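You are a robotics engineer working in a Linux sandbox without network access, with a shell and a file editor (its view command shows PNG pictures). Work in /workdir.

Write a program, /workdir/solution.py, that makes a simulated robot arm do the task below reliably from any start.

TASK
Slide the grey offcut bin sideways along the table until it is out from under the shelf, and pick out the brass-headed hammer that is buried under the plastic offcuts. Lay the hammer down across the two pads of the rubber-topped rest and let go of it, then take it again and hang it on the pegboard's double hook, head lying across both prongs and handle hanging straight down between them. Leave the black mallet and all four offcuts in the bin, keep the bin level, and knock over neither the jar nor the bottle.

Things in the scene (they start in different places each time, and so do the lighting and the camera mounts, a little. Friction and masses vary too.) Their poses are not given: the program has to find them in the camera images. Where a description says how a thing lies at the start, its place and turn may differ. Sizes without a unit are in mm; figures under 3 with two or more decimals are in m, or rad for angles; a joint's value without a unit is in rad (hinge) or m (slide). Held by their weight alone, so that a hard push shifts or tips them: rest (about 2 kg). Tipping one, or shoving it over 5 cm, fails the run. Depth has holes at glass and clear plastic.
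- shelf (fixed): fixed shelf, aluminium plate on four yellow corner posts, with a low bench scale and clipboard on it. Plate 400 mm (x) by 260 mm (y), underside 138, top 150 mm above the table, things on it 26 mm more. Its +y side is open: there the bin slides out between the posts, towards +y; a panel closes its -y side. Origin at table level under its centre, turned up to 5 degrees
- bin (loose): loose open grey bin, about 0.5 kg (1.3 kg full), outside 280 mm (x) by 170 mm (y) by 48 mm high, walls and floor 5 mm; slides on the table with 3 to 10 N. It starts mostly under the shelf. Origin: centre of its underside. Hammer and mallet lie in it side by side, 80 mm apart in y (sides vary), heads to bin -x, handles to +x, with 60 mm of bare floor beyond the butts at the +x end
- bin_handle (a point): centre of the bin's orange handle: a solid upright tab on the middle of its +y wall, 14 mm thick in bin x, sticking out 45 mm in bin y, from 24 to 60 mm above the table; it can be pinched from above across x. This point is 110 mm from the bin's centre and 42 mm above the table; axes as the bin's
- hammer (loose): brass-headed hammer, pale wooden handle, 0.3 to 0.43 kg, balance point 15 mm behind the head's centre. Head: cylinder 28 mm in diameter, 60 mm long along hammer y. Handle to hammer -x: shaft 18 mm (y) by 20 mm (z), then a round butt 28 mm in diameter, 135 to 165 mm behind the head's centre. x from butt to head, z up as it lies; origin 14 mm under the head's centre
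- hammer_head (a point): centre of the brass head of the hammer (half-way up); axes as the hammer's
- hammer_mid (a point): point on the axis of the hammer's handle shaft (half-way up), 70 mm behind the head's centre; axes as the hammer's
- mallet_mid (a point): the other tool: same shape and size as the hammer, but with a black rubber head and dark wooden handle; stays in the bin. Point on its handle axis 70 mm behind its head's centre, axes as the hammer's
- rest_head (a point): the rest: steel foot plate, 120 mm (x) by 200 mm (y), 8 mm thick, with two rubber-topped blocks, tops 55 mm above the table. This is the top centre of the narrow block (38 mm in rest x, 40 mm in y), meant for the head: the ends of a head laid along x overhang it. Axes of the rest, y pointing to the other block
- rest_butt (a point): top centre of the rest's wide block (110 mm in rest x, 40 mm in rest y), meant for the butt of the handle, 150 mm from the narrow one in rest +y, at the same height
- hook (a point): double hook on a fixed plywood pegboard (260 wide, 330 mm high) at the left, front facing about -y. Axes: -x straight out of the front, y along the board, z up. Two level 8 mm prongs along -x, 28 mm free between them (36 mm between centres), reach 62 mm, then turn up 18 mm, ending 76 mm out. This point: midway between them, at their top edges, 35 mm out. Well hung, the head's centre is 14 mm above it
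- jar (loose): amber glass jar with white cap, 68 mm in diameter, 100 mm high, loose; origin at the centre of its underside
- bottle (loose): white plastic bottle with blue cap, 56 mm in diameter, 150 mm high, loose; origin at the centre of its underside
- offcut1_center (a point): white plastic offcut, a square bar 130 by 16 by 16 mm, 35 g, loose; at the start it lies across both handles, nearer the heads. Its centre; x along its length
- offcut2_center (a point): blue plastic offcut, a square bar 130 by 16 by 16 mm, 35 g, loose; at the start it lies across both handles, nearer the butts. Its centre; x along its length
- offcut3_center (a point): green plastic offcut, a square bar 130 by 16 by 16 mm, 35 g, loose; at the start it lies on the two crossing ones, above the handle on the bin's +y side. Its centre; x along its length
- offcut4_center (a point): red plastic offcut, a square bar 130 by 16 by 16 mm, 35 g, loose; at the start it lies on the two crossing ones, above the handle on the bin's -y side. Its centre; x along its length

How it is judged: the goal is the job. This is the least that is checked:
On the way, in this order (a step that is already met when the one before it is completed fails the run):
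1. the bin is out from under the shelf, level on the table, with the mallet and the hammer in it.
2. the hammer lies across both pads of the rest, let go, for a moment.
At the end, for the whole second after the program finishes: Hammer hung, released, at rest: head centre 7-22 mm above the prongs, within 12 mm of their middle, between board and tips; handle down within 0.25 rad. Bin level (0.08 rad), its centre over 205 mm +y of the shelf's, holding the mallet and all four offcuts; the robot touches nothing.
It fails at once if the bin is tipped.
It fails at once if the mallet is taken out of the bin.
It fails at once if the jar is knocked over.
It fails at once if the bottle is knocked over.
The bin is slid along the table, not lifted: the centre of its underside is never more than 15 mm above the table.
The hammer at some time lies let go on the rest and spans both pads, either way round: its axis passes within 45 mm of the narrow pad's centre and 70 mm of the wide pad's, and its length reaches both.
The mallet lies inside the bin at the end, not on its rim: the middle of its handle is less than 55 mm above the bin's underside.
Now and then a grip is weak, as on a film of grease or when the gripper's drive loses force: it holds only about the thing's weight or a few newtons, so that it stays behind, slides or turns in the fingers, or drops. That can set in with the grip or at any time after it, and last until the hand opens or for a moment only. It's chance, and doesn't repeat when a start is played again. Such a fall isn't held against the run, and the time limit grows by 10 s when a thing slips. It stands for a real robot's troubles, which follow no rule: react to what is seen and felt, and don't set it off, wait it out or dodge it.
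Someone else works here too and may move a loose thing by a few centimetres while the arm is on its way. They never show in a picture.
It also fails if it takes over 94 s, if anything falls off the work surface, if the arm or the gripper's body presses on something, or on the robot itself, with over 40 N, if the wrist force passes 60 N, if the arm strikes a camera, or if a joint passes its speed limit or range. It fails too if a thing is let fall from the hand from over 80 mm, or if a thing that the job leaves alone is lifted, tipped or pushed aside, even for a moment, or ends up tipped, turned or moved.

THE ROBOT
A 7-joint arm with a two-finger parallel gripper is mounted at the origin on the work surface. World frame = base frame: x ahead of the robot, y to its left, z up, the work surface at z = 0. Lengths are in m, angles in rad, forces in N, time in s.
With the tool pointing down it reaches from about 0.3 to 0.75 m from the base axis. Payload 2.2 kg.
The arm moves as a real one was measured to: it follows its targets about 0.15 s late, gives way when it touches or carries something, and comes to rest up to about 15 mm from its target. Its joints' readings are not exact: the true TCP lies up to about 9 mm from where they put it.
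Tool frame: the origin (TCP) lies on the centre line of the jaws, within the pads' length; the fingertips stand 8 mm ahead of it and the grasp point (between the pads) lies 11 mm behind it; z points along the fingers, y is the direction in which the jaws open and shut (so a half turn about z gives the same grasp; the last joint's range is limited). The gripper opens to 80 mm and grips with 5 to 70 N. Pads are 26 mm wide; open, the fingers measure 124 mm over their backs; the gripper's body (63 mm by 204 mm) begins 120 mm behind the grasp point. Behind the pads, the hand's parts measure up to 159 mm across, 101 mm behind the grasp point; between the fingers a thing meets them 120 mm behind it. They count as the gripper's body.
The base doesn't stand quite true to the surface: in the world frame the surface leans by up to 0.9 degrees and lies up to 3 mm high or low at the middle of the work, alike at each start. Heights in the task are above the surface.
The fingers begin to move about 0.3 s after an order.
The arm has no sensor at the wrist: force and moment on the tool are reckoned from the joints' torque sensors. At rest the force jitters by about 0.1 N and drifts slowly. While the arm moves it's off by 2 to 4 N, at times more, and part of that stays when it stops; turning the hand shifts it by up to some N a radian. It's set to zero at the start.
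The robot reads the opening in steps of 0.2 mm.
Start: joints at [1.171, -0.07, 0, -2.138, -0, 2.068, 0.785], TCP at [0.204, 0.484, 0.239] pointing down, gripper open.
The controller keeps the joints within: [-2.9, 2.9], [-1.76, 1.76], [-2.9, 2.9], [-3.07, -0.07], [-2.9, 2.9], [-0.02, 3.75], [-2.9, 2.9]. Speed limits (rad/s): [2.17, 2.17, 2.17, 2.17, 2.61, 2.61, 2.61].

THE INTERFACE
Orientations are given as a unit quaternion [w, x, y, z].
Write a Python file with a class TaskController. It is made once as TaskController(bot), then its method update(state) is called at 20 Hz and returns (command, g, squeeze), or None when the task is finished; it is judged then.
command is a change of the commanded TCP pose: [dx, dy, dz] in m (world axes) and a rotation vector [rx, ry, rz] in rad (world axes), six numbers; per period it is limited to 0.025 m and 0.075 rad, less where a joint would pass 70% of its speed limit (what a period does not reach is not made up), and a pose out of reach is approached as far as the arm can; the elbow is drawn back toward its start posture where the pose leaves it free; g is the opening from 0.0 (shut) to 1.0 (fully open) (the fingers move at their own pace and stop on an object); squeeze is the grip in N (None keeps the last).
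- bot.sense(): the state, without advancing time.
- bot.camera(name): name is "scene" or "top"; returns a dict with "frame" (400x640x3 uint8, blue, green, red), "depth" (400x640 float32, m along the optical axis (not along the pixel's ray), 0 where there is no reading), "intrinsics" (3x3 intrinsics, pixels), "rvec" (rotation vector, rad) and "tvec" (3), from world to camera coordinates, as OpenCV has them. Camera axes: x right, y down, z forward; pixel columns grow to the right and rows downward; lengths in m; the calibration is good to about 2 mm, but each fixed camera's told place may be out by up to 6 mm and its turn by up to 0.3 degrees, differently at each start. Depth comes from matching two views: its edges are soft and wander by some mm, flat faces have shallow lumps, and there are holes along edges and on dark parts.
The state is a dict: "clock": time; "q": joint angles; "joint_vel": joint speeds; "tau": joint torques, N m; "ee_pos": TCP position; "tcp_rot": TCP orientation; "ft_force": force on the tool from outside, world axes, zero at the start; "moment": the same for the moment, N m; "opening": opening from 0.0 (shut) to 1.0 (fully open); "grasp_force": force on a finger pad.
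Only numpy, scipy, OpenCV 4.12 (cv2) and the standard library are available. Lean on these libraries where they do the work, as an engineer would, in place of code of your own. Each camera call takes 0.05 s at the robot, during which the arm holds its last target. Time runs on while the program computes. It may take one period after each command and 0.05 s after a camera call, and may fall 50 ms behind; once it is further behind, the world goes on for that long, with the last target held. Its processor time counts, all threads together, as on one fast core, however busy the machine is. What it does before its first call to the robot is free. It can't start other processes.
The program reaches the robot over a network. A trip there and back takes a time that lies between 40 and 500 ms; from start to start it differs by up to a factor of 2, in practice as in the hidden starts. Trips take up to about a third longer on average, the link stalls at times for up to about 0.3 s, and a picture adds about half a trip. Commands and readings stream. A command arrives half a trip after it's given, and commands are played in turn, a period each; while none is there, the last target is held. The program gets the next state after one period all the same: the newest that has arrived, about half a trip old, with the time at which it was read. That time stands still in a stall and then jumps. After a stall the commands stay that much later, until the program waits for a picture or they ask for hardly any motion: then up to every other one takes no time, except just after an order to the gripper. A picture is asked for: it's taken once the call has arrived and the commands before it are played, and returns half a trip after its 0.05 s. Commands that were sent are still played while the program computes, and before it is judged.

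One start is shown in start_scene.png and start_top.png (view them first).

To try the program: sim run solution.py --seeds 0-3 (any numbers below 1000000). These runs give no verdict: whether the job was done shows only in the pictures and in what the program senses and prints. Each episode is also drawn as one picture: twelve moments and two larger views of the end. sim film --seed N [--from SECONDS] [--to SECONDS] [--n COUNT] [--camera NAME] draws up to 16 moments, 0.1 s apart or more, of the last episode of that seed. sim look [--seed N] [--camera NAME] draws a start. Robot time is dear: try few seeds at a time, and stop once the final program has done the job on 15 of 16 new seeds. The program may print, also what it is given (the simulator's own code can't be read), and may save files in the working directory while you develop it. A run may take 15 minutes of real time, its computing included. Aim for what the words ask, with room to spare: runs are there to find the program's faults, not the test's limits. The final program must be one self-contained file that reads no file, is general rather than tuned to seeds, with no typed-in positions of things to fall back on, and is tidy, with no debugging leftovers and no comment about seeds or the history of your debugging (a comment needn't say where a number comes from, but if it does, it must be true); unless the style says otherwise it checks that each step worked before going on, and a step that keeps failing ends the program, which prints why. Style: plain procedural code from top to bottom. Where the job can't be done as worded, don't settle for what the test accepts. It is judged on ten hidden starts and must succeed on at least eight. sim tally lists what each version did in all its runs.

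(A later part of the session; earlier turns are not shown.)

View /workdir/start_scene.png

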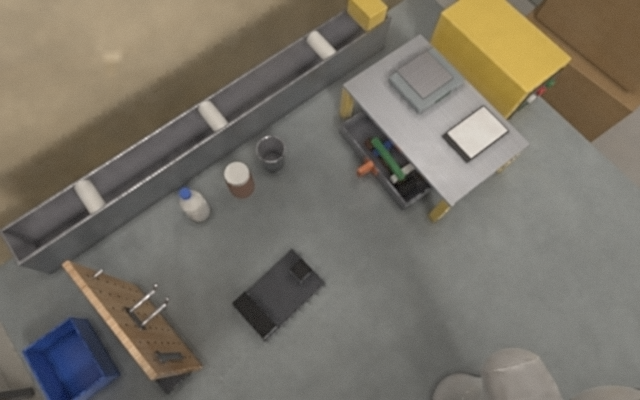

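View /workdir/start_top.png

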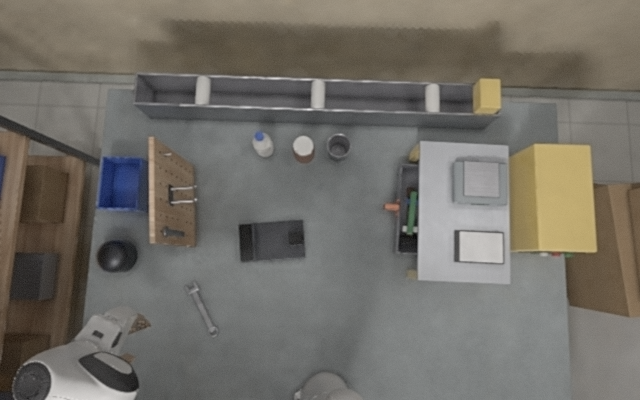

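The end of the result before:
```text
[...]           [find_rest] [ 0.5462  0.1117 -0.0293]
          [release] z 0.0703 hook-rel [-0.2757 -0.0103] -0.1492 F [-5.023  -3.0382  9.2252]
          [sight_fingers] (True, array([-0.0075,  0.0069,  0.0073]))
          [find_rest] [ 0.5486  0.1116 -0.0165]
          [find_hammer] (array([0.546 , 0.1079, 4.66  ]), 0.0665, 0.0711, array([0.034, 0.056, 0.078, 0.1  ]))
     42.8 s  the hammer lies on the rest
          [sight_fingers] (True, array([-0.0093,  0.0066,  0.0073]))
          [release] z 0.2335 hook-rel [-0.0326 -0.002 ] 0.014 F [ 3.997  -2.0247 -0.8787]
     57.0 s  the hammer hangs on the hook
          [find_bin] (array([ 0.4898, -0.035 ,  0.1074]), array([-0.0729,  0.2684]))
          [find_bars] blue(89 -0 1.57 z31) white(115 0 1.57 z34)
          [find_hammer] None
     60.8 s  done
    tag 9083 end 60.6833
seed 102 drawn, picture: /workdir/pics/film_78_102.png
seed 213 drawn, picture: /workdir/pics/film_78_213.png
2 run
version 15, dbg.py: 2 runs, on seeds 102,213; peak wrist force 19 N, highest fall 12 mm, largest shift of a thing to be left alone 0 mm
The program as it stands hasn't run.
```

```bash
cd /workdir && md5sum solution.py && sim run solution.py --seeds 110-115 | grep -v "offcut moved"; sim tally | tail -2
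```

```text
d5fe9e6d6f5378843872d1e07a36654b  solution.py
seed 110: ran (61.49 s, 0.73 s of it while the program computed)
  peaks (forces smoothed over 0.04 s; joint_speed as a share of its limit): {'wrist_N': 16.79, 'joint_speed': 0.74}
  printed:
      8.9 s  the bin is out
     42.9 s  the hammer lies on the rest
     56.3 s  the hammer hangs on the hook
     60.2 s  done
seed 111: ran (63.99 s, 0.66 s of it while the program computed)
  peaks (forces smoothed over 0.04 s; joint_speed as a share of its limit): {'wrist_N': 16.52, 'joint_speed': 0.74}
  printed:
      9.9 s  the bin is out
     44.1 s  the rest has been moved
     44.1 s  the hammer lies on the rest
     59.0 s  the hammer hangs on the hook
     62.7 s  done
seed 112: ran (66.62 s, 0.73 s of it while the program computed)
  peaks (forces smoothed over 0.04 s; joint_speed as a share of its limit): {'wrist_N': 14.62, 'joint_speed': 0.73}
  printed:
      9.7 s  the bin is out
     18.9 s  lost the red offcut
     47.9 s  the hammer lies on the rest
     61.6 s  the hammer hangs on the hook
     65.3 s  done
seed 113: ran (62.56 s, 0.72 s of it while the program computed)
  peaks (forces smoothed over 0.04 s; joint_speed as a share of its limit): {'wrist_N': 15.49, 'joint_speed': 0.73}
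  printed:
      9.5 s  the bin is out
     43.3 s  the hammer lies on the rest
     57.5 s  the hammer hangs on the hook
     61.2 s  done
seed 114: ran (71.15 s, 0.71 s of it while the program computed)
  peaks (forces smoothed over 0.04 s; joint_speed as a share of its limit): {'wrist_N': 36.69, 'joint_speed': 0.74}
  printed:
      9.4 s  the bin is out
     35.4 s  the grip on the hammer gave way
     52.0 s  the hammer lies on the rest
     66.0 s  the hammer hangs on the hook
     69.8 s  done
seed 115: ran (63.78 s, 0.53 s of it while the program computed)
  peaks (forces smoothed over 0.04 s; joint_speed as a share of its limit): {'wrist_N': 13.29, 'joint_speed': 0.75}
  printed:
      9.4 s  the bin is out
     44.2 s  the hammer lies on the rest
     58.8 s  the hammer hangs on the hook
     62.5 s  done
seed 110 drawn, picture: /workdir/pics/film_84_110.png
seed 111 drawn, picture: /workdir/pics/film_84_111.png
seed 112 drawn, picture: /workdir/pics/film_84_112.png
seed 113 drawn, picture: /workdir/pics/film_84_113.png
seed 114 drawn, picture: /workdir/pics/film_84_114.png
seed 115 drawn, picture: /workdir/pics/film_84_115.png
6 run
version 15, dbg.py: 2 runs, on seeds 102,213; peak wrist force 19 N, highest fall 12 mm, largest shift of a thing to be left alone 0 mm
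version 16, solution.py as it stands: 6 runs, on seeds 110-115; peak wrist force 37 N, highest fall 14 mm, largest shift of a thing to be left alone 0 mm
```

```bash
cd /workdir && sim film --seed 114 --from 34 --to 43 --n 16 --camera scene; cat > ends.py <<'E'
import sys,cv2,numpy as np,glob
ims=[]
for s in sys.argv[2:]:
    im=cv2.imread(f'pics/film_{sys.argv[1]}_{s}.png');im=np.hstack([im[780:1040,40:420],im[780:1110,660:1060][35:295]]).copy();cv2.putText(im,s,(3,16),0,.6,(0,255,255),2);ims.append(im)
if len(ims)%2: ims.append(ims[0]*0)
cv2.imwrite('b.png',np.vstack([np.hstack(ims[i:i+2]) for i in range(0,len(ims),2)]))
E
python ends.py 84 110 111 112 113 114 115
```

View /workdir/b.png

```text
picture: /workdir/pics/part_1_114.png
```

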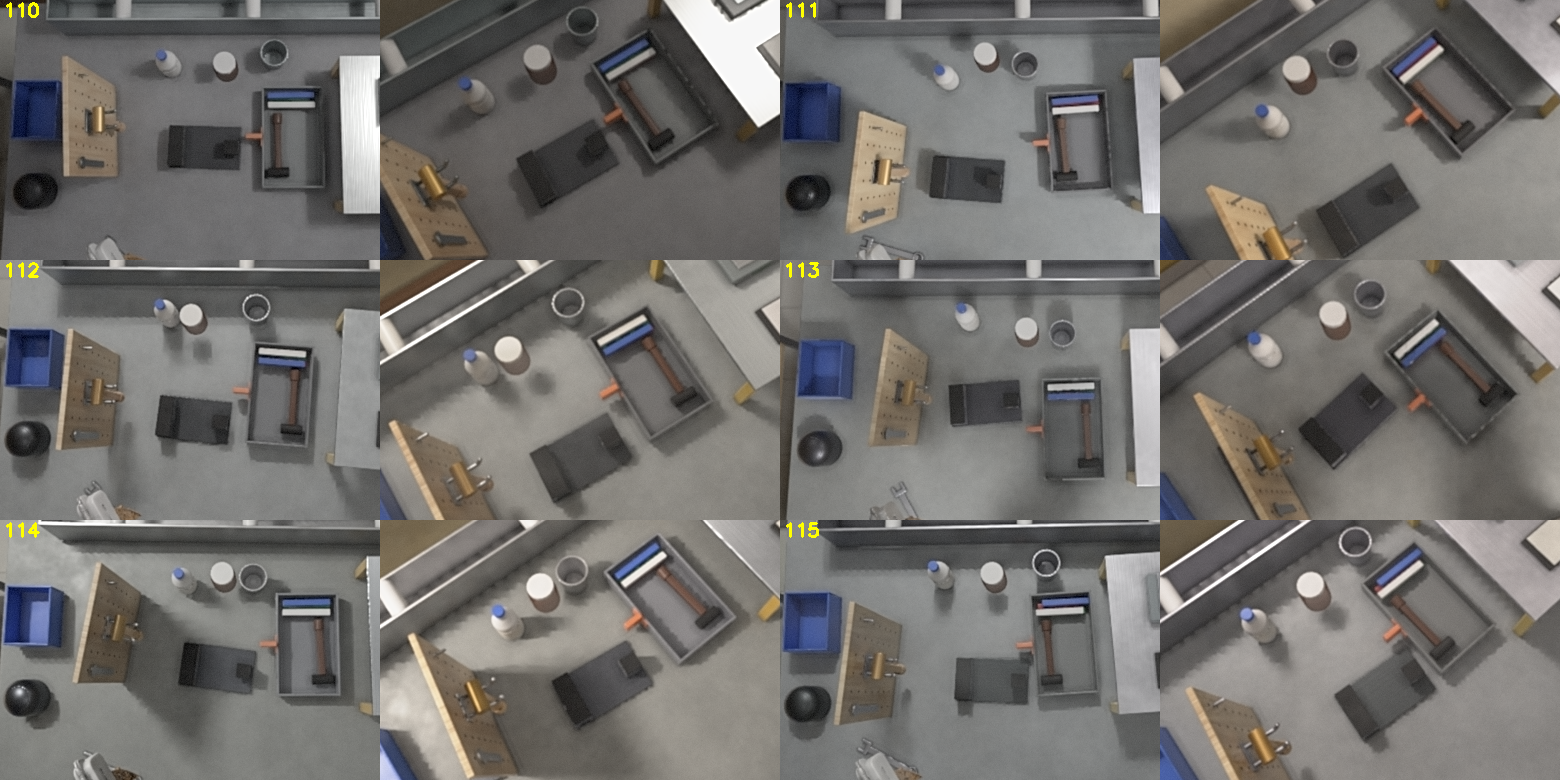

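View /workdir/pics/part_1_114.png

```bash
cd /workdir && sim run dbg.py --seeds 114 | grep -v "offcut moved\|find_hook\|swing"
```

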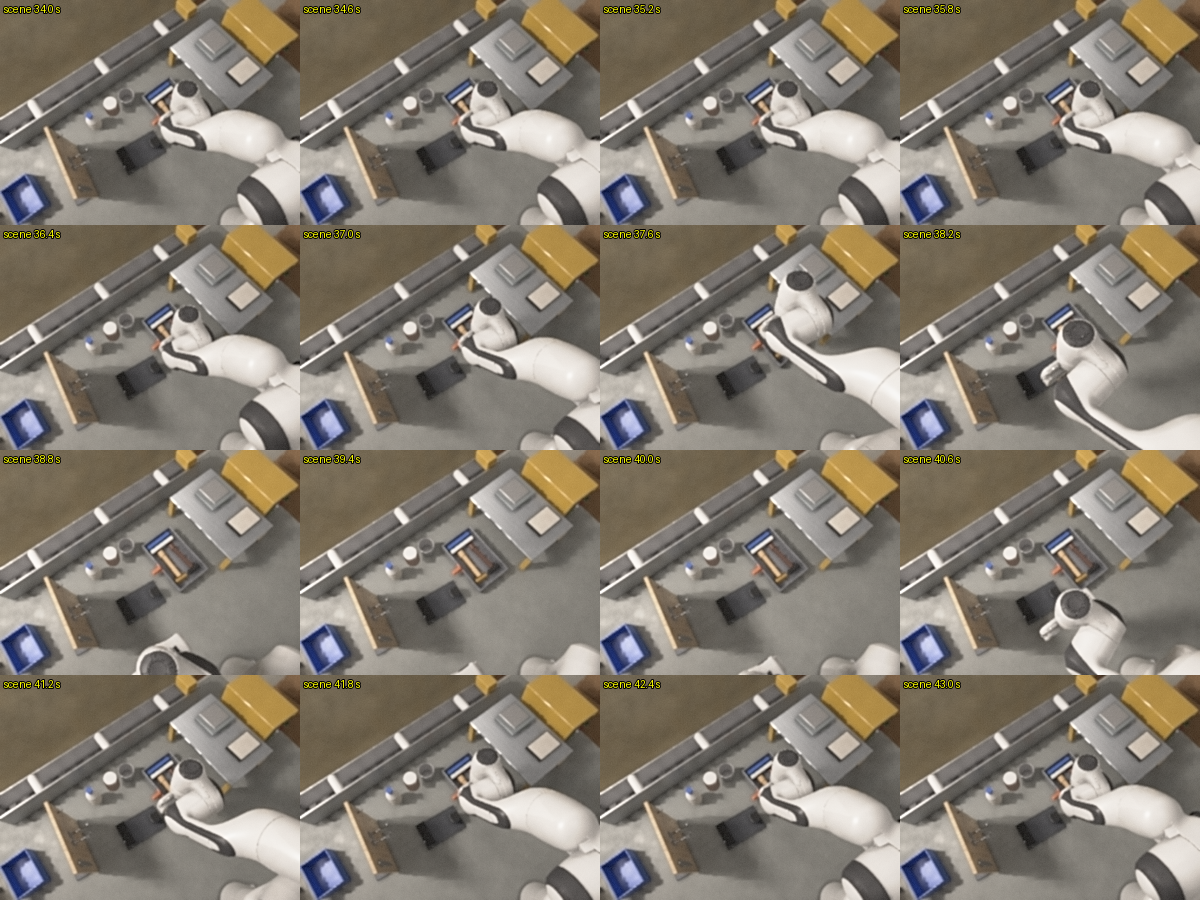

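```text
seed 114: ran (66.35 s, 0.75 s of it while the program computed)
  peaks (forces smoothed over 0.04 s; joint_speed as a share of its limit): {'wrist_N': 11.66, 'joint_speed': 0.74}
  printed:
          [find_rest] [ 0.4768  0.0594 -0.1144]
          [find_rest] [ 0.4789  0.0701 -0.1294]
          [sight_fingers] (True, array([-0.0097, -0.005 ,  0.0048]))
          [find_bin] (array([ 0.5555, -0.118 ,  0.0185]), array([-0.0131,  0.2816]))
          [find_bars] red(-14 -34 0.06 z57) green(-21 41 -0.10 z58) blue(22 -1 1.55 z41) white(-66 1 1.61 z42)
          [find_hammer] (array([ 0.4592, -0.0809,  3.1299]), 0.0225, 0.0156, array([0.056, 0.078, 0.1  , 0.034]))
      9.4 s  the bin is out
     12.9 s  lost the green offcut
          [find_bin] (array([ 0.5547, -0.1175,  0.0195]), array([-0.0139,  0.282 ]))
          [find_bars] red(-14 -35 0.06 z55) green(-21 40 -0.09 z59) blue(22 -1 1.54 z41) white(-65 8 1.59 z42)
          [find_hammer] (array([ 0.4586, -0.0816,  3.1348]), 0.0204, 0.0153, array([0.056, 0.078, 0.1  , 0.034]))
          [find_bin] (array([ 0.5529, -0.1181,  0.0207]), array([-0.0157,  0.2815]))
          [find_bars] blue(92 0 1.57 z33) white(120 1 1.57 z33)
          [find_hammer] (array([ 0.4599, -0.082 ,  3.1303]), 0.0165, 0.0141, array([0.034, 0.056, 0.078, 0.1  ]))
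          [find_rest] [ 0.4775  0.0606 -0.1236]
          [release] z 0.0694 hook-rel [-0.2905  0.0462] -0.1511 F [-3.6578 -0.737   8.3558]
          [sight_fingers] (True, array([-0.0041,  0.0043,  0.005 ]))
          [find_rest] [ 0.4775  0.0595 -0.1322]
          [find_hammer] (array([0.477 , 0.0627, 4.5797]), 0.0634, 0.0672, array([0.034, 0.056, 0.078, 0.1  ]))
     46.8 s  the hammer lies on the rest
          [sight_fingers] (True, array([-0.0081, -0.0008,  0.005 ]))
          [release] z 0.238 hook-rel [-0.0307 -0.0025] 0.0175 F [-3.1768 -1.163  -2.9537]
     61.1 s  the hammer hangs on the hook
          [find_bin] (array([ 0.5532, -0.1185,  0.018 ]), array([-0.0154,  0.2811]))
          [find_bars] blue(92 1 1.57 z34) white(120 3 1.58 z33)
          [find_hammer] None
     65.0 s  done
    tag 4323 end 64.8
seed 114 drawn, picture: /workdir/pics/film_85_114.png
1 run
```

```bash
cd /workdir && md5sum solution.py && sim run solution.py --seeds 116-120 | grep -v "offcut moved" | tee out.txt; python ends.py $(grep -o 'film_[0-9]*' out.txt | head -1 | cut -d_ -f2) 116 117 118 119 120; sim tally | tail -2
```

View /workdir/b.png

```text
d5fe9e6d6f5378843872d1e07a36654b  solution.py
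seed 116: ran (61.88 s, 0.55 s of it while the program computed)
  peaks (forces smoothed over 0.04 s; joint_speed as a share of its limit): {'wrist_N': 16.52, 'joint_speed': 0.75}
  printed:
      9.0 s  the bin is out
     42.0 s  the hammer lies on the rest
     57.0 s  the hammer hangs on the hook
     60.6 s  done
seed 117: ran (63.18 s, 0.7 s of it while the program computed)
  peaks (forces smoothed over 0.04 s; joint_speed as a share of its limit): {'wrist_N': 13.19, 'joint_speed': 0.75}; upsets: ['rest was moved 29 mm at 1.7 s']
  printed:
      9.7 s  the bin is out
     39.0 s  the rest has been moved
     43.6 s  the hammer lies on the rest
     58.1 s  the hammer hangs on the hook
     61.9 s  done
seed 118: ran (62.63 s, 0.54 s of it while the program computed)
  peaks (forces smoothed over 0.04 s; joint_speed as a share of its limit): {'wrist_N': 13.52, 'joint_speed': 0.72}; upsets: ['rest was moved 15 mm at 8.2 s']
  printed:
      9.7 s  the bin is out
     38.6 s  the rest has been moved
     43.1 s  the hammer lies on the rest
     57.6 s  the hammer hangs on the hook
     61.3 s  done
seed 119: ran (61.7 s, 0.69 s of it while the program computed)
  peaks (forces smoothed over 0.04 s; joint_speed as a share of its limit): {'wrist_N': 12.16, 'joint_speed': 0.69}; upsets: ['rest was moved 27 mm at 8.2 s']
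  printed:
      9.7 s  the bin is out
     38.0 s  the rest has been moved
     42.4 s  the hammer lies on the rest
     56.7 s  the hammer hangs on the hook
     60.4 s  done
seed 120: ran (62.24 s, 0.75 s of it while the program computed)
  peaks (forces smoothed over 0.04 s; joint_speed as a share of its limit): {'wrist_N': 13.0, 'joint_speed': 0.74}
  printed:
      9.5 s  the bin is out
     43.2 s  the hammer lies on the rest
     57.3 s  the hammer hangs on the hook
     60.9 s  done
seed 116 drawn, picture: /workdir/pics/film_90_116.png
seed 117 drawn, picture: /workdir/pics/film_90_117.png
seed 118 drawn, picture: /workdir/pics/film_90_118.png
seed 119 drawn, picture: /workdir/pics/film_90_119.png
seed 120 drawn, picture: /workdir/pics/film_90_120.png
5 run
version 15, dbg.py: 3 runs, on seeds 102,114,213; peak wrist force 19 N, highest fall 12 mm, largest shift of a thing to be left alone 0 mm
version 16, solution.py as it stands: 11 runs, on seeds 110-120; peak wrist force 37 N, highest fall 14 mm, largest shift of a thing to be left alone 0 mm
```

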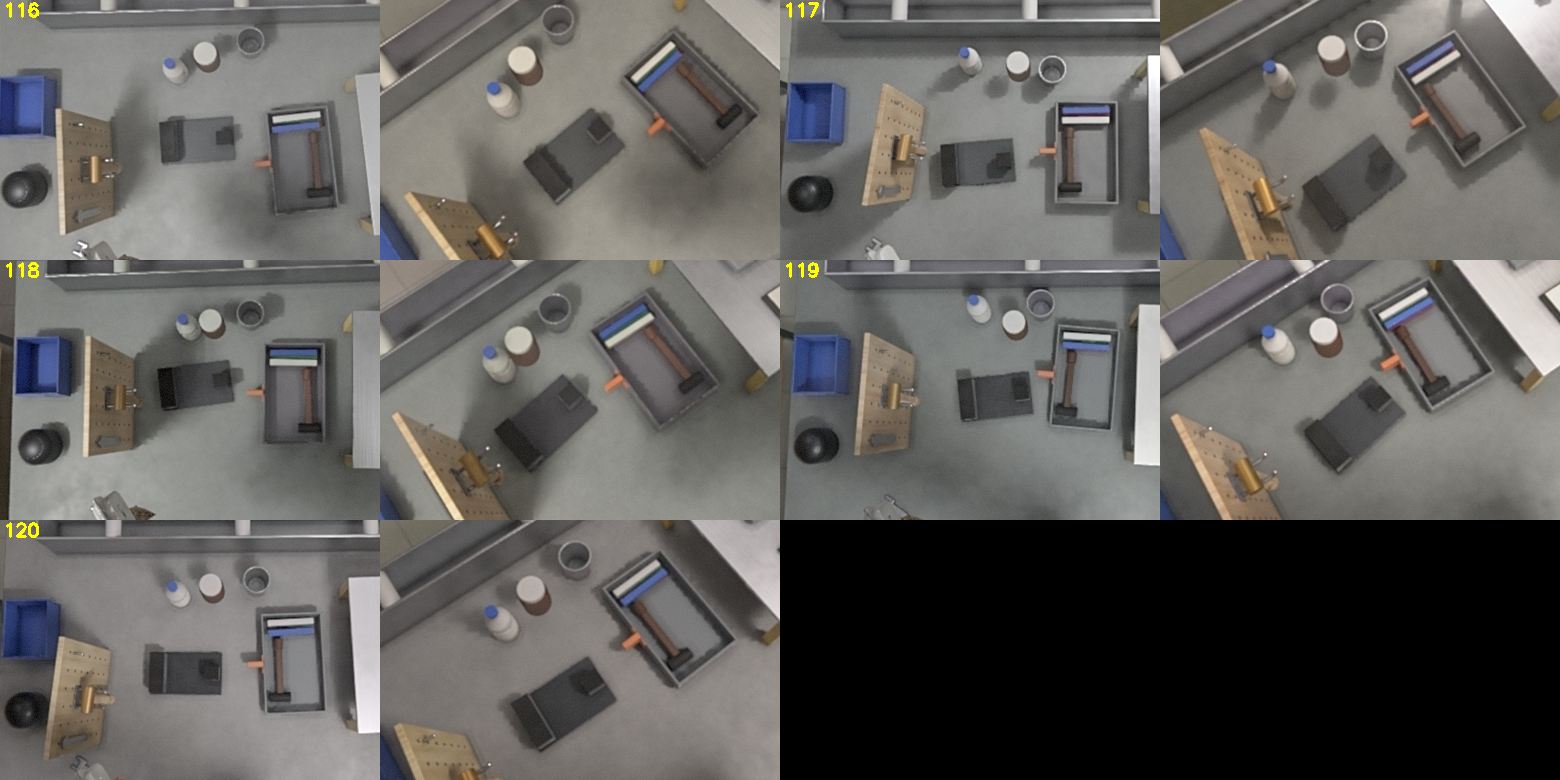

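```bash
cd /workdir && md5sum solution.py && sim run solution.py --seeds 121-125 | grep -v "offcut moved" | tee out.txt; python ends.py $(grep -o 'film_[0-9]*' out.txt | head -1 | cut -d_ -f2) 121 122 123 124 125; sim tally
```

View /workdir/b.png

```text
d5fe9e6d6f5378843872d1e07a36654b  solution.py
seed 121: ran (63.38 s, 0.77 s of it while the program computed)
  peaks (forces smoothed over 0.04 s; joint_speed as a share of its limit): {'wrist_N': 14.02, 'joint_speed': 0.75}; upsets: ['rest was moved 15 mm at 7.9 s']
  printed:
      9.5 s  the bin is out
     39.6 s  the rest has been moved
     44.1 s  the hammer lies on the rest
     58.4 s  the hammer hangs on the hook
     62.1 s  done
seed 122: ran (62.85 s, 0.59 s of it while the program computed)
  peaks (forces smoothed over 0.04 s; joint_speed as a share of its limit): {'wrist_N': 12.69, 'joint_speed': 0.74}
  printed:
      9.6 s  the bin is out
     43.3 s  the hammer lies on the rest
     57.9 s  the hammer hangs on the hook
     61.5 s  done
seed 123: ran (70.83 s, 0.83 s of it while the program computed)
  peaks (forces smoothed over 0.04 s; joint_speed as a share of its limit): {'wrist_N': 12.27, 'joint_speed': 0.74}; upsets: ['rest was moved 18 mm at 1.4 s']
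  printed:
     10.0 s  the bin is out
     19.1 s  lost the green offcut
     23.0 s  lost the green offcut
     46.2 s  the rest has been moved
     50.8 s  the hammer lies on the rest
     65.7 s  the hammer hangs on the hook
     69.5 s  done
seed 124: ran (66.03 s, 0.78 s of it while the program computed)
  peaks (forces smoothed over 0.04 s; joint_speed as a share of its limit): {'wrist_N': 14.45, 'joint_speed': 0.71}
  printed:
      9.5 s  the bin is out
     18.5 s  lost the green offcut
     46.5 s  the hammer lies on the rest
     60.9 s  the hammer hangs on the hook
     64.7 s  done
seed 125: ran (61.44 s, 0.62 s of it while the program computed)
  peaks (forces smoothed over 0.04 s; joint_speed as a share of its limit): {'wrist_N': 16.04, 'joint_speed': 0.75}; upsets: ['rest was moved 32 mm at 1.6 s']
  printed:
      9.2 s  the bin is out
     38.4 s  the rest has been moved
     42.9 s  the hammer lies on the rest
     56.4 s  the hammer hangs on the hook
     60.1 s  done
seed 121 drawn, picture: /workdir/pics/film_95_121.png
seed 122 drawn, picture: /workdir/pics/film_95_122.png
seed 123 drawn, picture: /workdir/pics/film_95_123.png
seed 124 drawn, picture: /workdir/pics/film_95_124.png
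seed 125 drawn, picture: /workdir/pics/film_95_125.png
5 run
versions 1-4: 12 runs
version 5, dbg.py: 8 runs, on seeds 2-9; peak wrist force 24 N, highest fall 12 mm, largest shift of a thing to be left alone 5 mm
version 6, inj.py: 4 runs, on seeds 0-1,4-5; peak wrist force 23 N, highest fall 90 mm, largest shift of a thing to be left alone 0 mm
version 7, inj.py: 4 runs, on seeds 0,2-3,6; peak wrist force 39 N, highest fall 80 mm, largest shift of a thing to be left alone 0 mm
version 8, inj.py: 4 runs, on seeds 2,6-8; peak wrist force 16 N, highest fall 207 mm, largest shift of a thing to be left alone 0 mm
version 9, dbg.py: 3 runs, on seeds 1,4,7; peak wrist force 25 N, highest fall 9 mm, largest shift of a thing to be left alone 0 mm
version 10, sw.py: 2 runs, on seeds 10-11; peak wrist force 17 N, highest fall 13 mm, largest shift of a thing to be left alone 0 mm
version 11, solution.py: 4 runs, on seeds 100-103; peak wrist force 15 N, highest fall 15 mm, largest shift of a thing to be left alone 0 mm
version 12, dbg.py: 1 runs, on seeds 102; peak wrist force 4 N, highest fall 0 mm, largest shift of a thing to be left alone 0 mm
version 13, cap2.py: 30 runs, on seeds 200-229; peak wrist force 0 N, highest fall 0 mm, largest shift of a thing to be left alone 0 mm
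version 14, dbg.py: 4 runs, on seeds 102,200,208,228; peak wrist force 24 N, highest fall 14 mm, largest shift of a thing to be left alone 0 mm
version 15, dbg.py: 3 runs, on seeds 102,114,213; peak wrist force 19 N, highest fall 12 mm, largest shift of a thing to be left alone 0 mm
version 16, solution.py as it stands: 16 runs, on seeds 110-125; peak wrist force 37 N, highest fall 14 mm, largest shift of a thing to be left alone 0 mm
```

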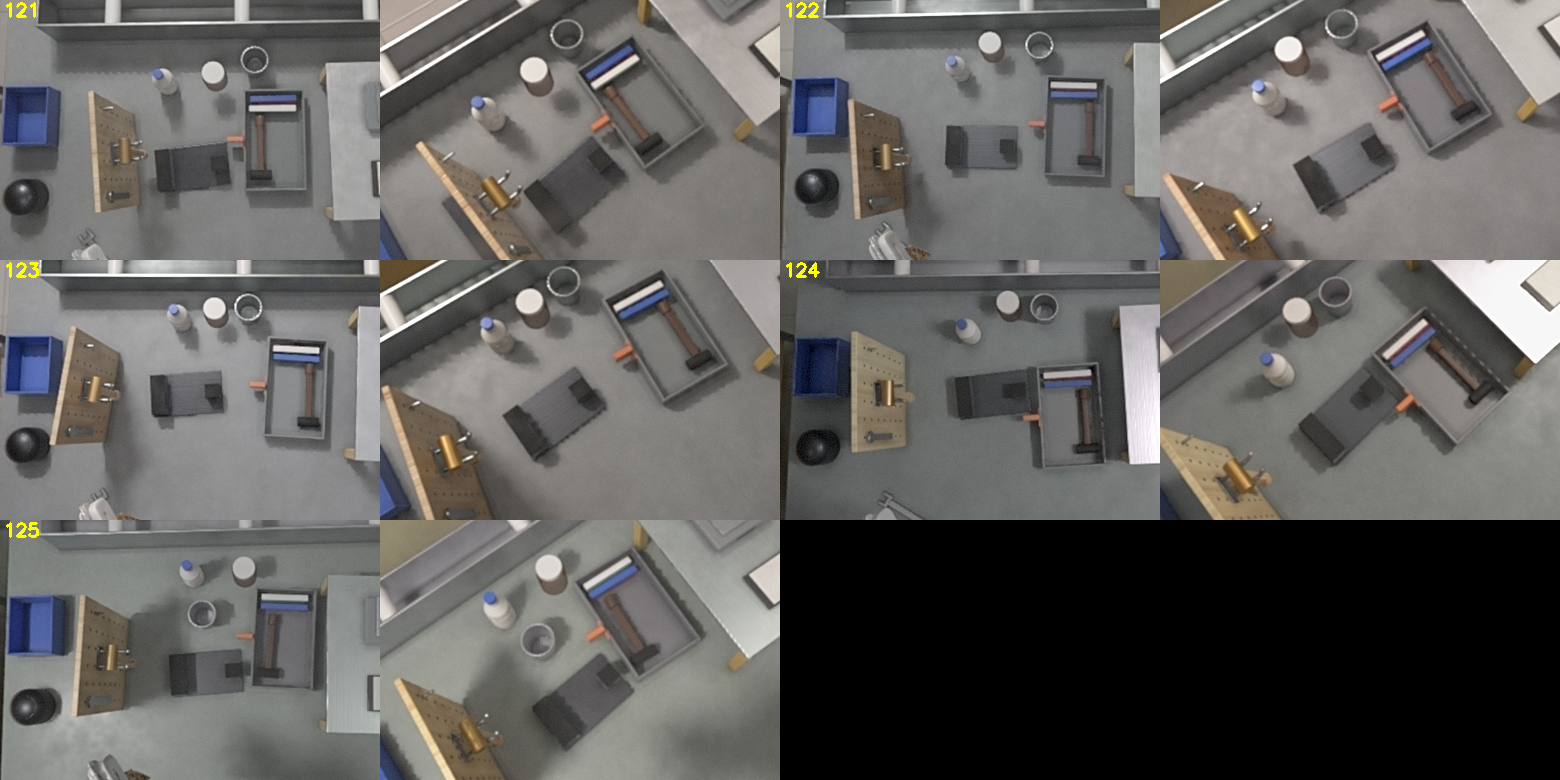

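```bash
cd /workdir && md5sum solution.py; grep -n -i "seed\|debug\|pickle\|open(\|TODO" solution.py; grep -n "^import\|^from\|print(" solution.py; grep -n "#" solution.py | cut -c1-170 | head -60; wc -l solution.py
```

```text
d5fe9e6d6f5378843872d1e07a36654b  solution.py
11:from types import SimpleNamespace
13:import cv2
14:import numpy as np
15:from scipy.ndimage import grey_erosion
16:from scipy.optimize import least_squares
17:from scipy.spatial.transform import Rotation
392:def search_footprint(footprint, xy, inside, yaws, cell=0.005, border=0.015):
411:def refine_footprint(footprint, xy, inside, flat):
433:        flat = search_footprint(footprint, points[:, :2], inside, yaws)
434:        flat, agreement = refine_footprint(footprint, points[:, :2], inside, flat)
573:        flat = search_footprint(BAR, xy, inside, np.radians(np.arange(0, 180, 6)), border=0.008)
574:        flat, agreement = refine_footprint(BAR, xy, inside, flat)
611:    flat = search_footprint(HEAD + HANDLE, xy, inside, np.radians(np.arange(0, 360, 8)), border=0.010)
612:    flat, agreement = refine_footprint(HEAD + HANDLE, xy, inside, flat)
647:    flat = search_footprint(HEAD, xy, inside, np.radians(np.arange(0, 180, 10)), border=0.010)
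648:    flat, agreement = refine_footprint(HEAD, xy, inside, flat)
767:    print(f"{robot.state['clock']:5.1f} s  {text}")
1247:            print(f"Stopped at {state['clock']:.1f} s: {reason}")
25:POST_CORNERS = np.array([(x, y) for x in (-0.172, 0.172) for y in (0.100, 0.130)])  # of the shelf's open side
34:HOOK_OUT, HOOK_TIP = 0.040, 0.018  # how far out on the prongs the head is set; the height of their tips
40:FINGER = [(0.008, 0.0065), (-0.077, 0.040), (-0.112, 0.0415)]  # its outline in a picture: (tool z, thickness)
43:TAB_GRIP, TAB_LEAN = TAB_OUT + 0.003, 0.15  # where the tab is pinched, the hand leaning away from the shelf
45:HAMMER_COVER = HEAD + [(-0.083, 0, 0.138, 0.022)]  # an offcut over this would be lifted with the hammer
46:NECK = 0.034  # behind the head's centre, where the hammer is first taken
48:STOW_SLOTS = (0.109, 0.090)  # bin x at which offcuts are laid across the bare floor
49:OVER_TIPS = HOOK_TIP + 0.022  # how far above its hung height the head passes the prongs' tips
50:SLANT = np.pi / 4  # of the hand holding the head: half a turn about its own axis then stands the handle upright
51:PARK = (0.22, 0.28)  # where the hand hides nothing from the cameras
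54:# The arm's links (modified DH: a, d, alpha), and how far friction holds each joint back (rad).
58:JOINT_SPEEDS = 0.58 * np.array([2.17] * 4 + [2.61] * 3)  # above 70% of the limits the controller drops motion
60:LAGS = np.arange(4, 14)  # periods by which the readings may trail the commands; a stall of the link adds to it
63:robot = SimpleNamespace()  # the arm, gripper and cameras
64:site = SimpleNamespace()  # where things were last seen
71:# ---------------------------------------------------------------- geometry
127:# ------------------------------------------------------------------ motion
178:    robot.misfit = 0.9 * robot.misfit + ((misses - robot.misses) ** 2).sum(axis=1)  # at the true lag it is steady
180:    if np.linalg.norm(robot.state["ft_force"]) > 20:  # never wind up against an obstacle
184:    miss -= motion[:3] * (miss @ motion[:3]) / (motion[:3] @ motion[:3] + 0.002 ** 2)  # that part is mostly lag
212:    robot.trail = np.tile(shifted(robot.goal, -robot.offset), (LAGS[-1] + 2, 1))  # past goals, newest first
314:# ------------------------------------------------------------------ cameras
440:# ----------------------------------------------------------- finding things
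484:    # Seen square-on, the hook's plate is a grey patch standing a little proud of the wood.
497:    # The prongs are two ridges, bright or dark, 36 mm apart.
533:        score[(abs(across) < gap() / 2 + 0.008) & (along > -0.030)] = 0  # what the hand holds
616:    # The hammer's pitch, from the heights of its head and of the farthest part of its handle that is seen.
630:    # Places along the shaft, those with room for the tapered fingers first, then those nearest the balance point.
669:# ----------------------------------------------------------------- planning
690:    # What passes, what it passes, and an allowance where a brush would do no harm.
701:    # Row by row in y, the least cost of reaching each x and yaw; then back from the best place to stop.
706:    out = ys[:, None, None] - 0.215 - 0.140 * abs(yaws)  # from the shelf's edge to the bin's nearest corner
757:    upright_from = 0.150 if z < 0.030 else 0.090  # low down the gripper's body needs room, higher up only the fingers
764:# -------------------------------------------------------------------- steps
811:    lean = np.clip((site.hook[1] - tab[1] - 0.265) / 0.3, 0.15, 0.65)  # as far as the wrist stays off the pegboard
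953:    if yaw > 3.3:  # beyond the last joint's range
969:    drawn = shifted(grasp, np.r_[0.012 * heading(hammer.flat[2]), 0.012])  # takes the butt away from the offcuts
978:        carry = 0.115 if in_bin and abs(end_yaw - yaw - QUARTER) < 0.6 else 0.195  # a wide swing clears the bottle
1170:        overhangs = abs(to_local(site.rest, hammer.flat)[0]) < 0.007  # then the fingertips can pass below the pad
1231:    yield from pause(np.clip(90 - robot.state["clock"], 0, 2))  # any swing of the hammer dies down
1248 solution.py
```

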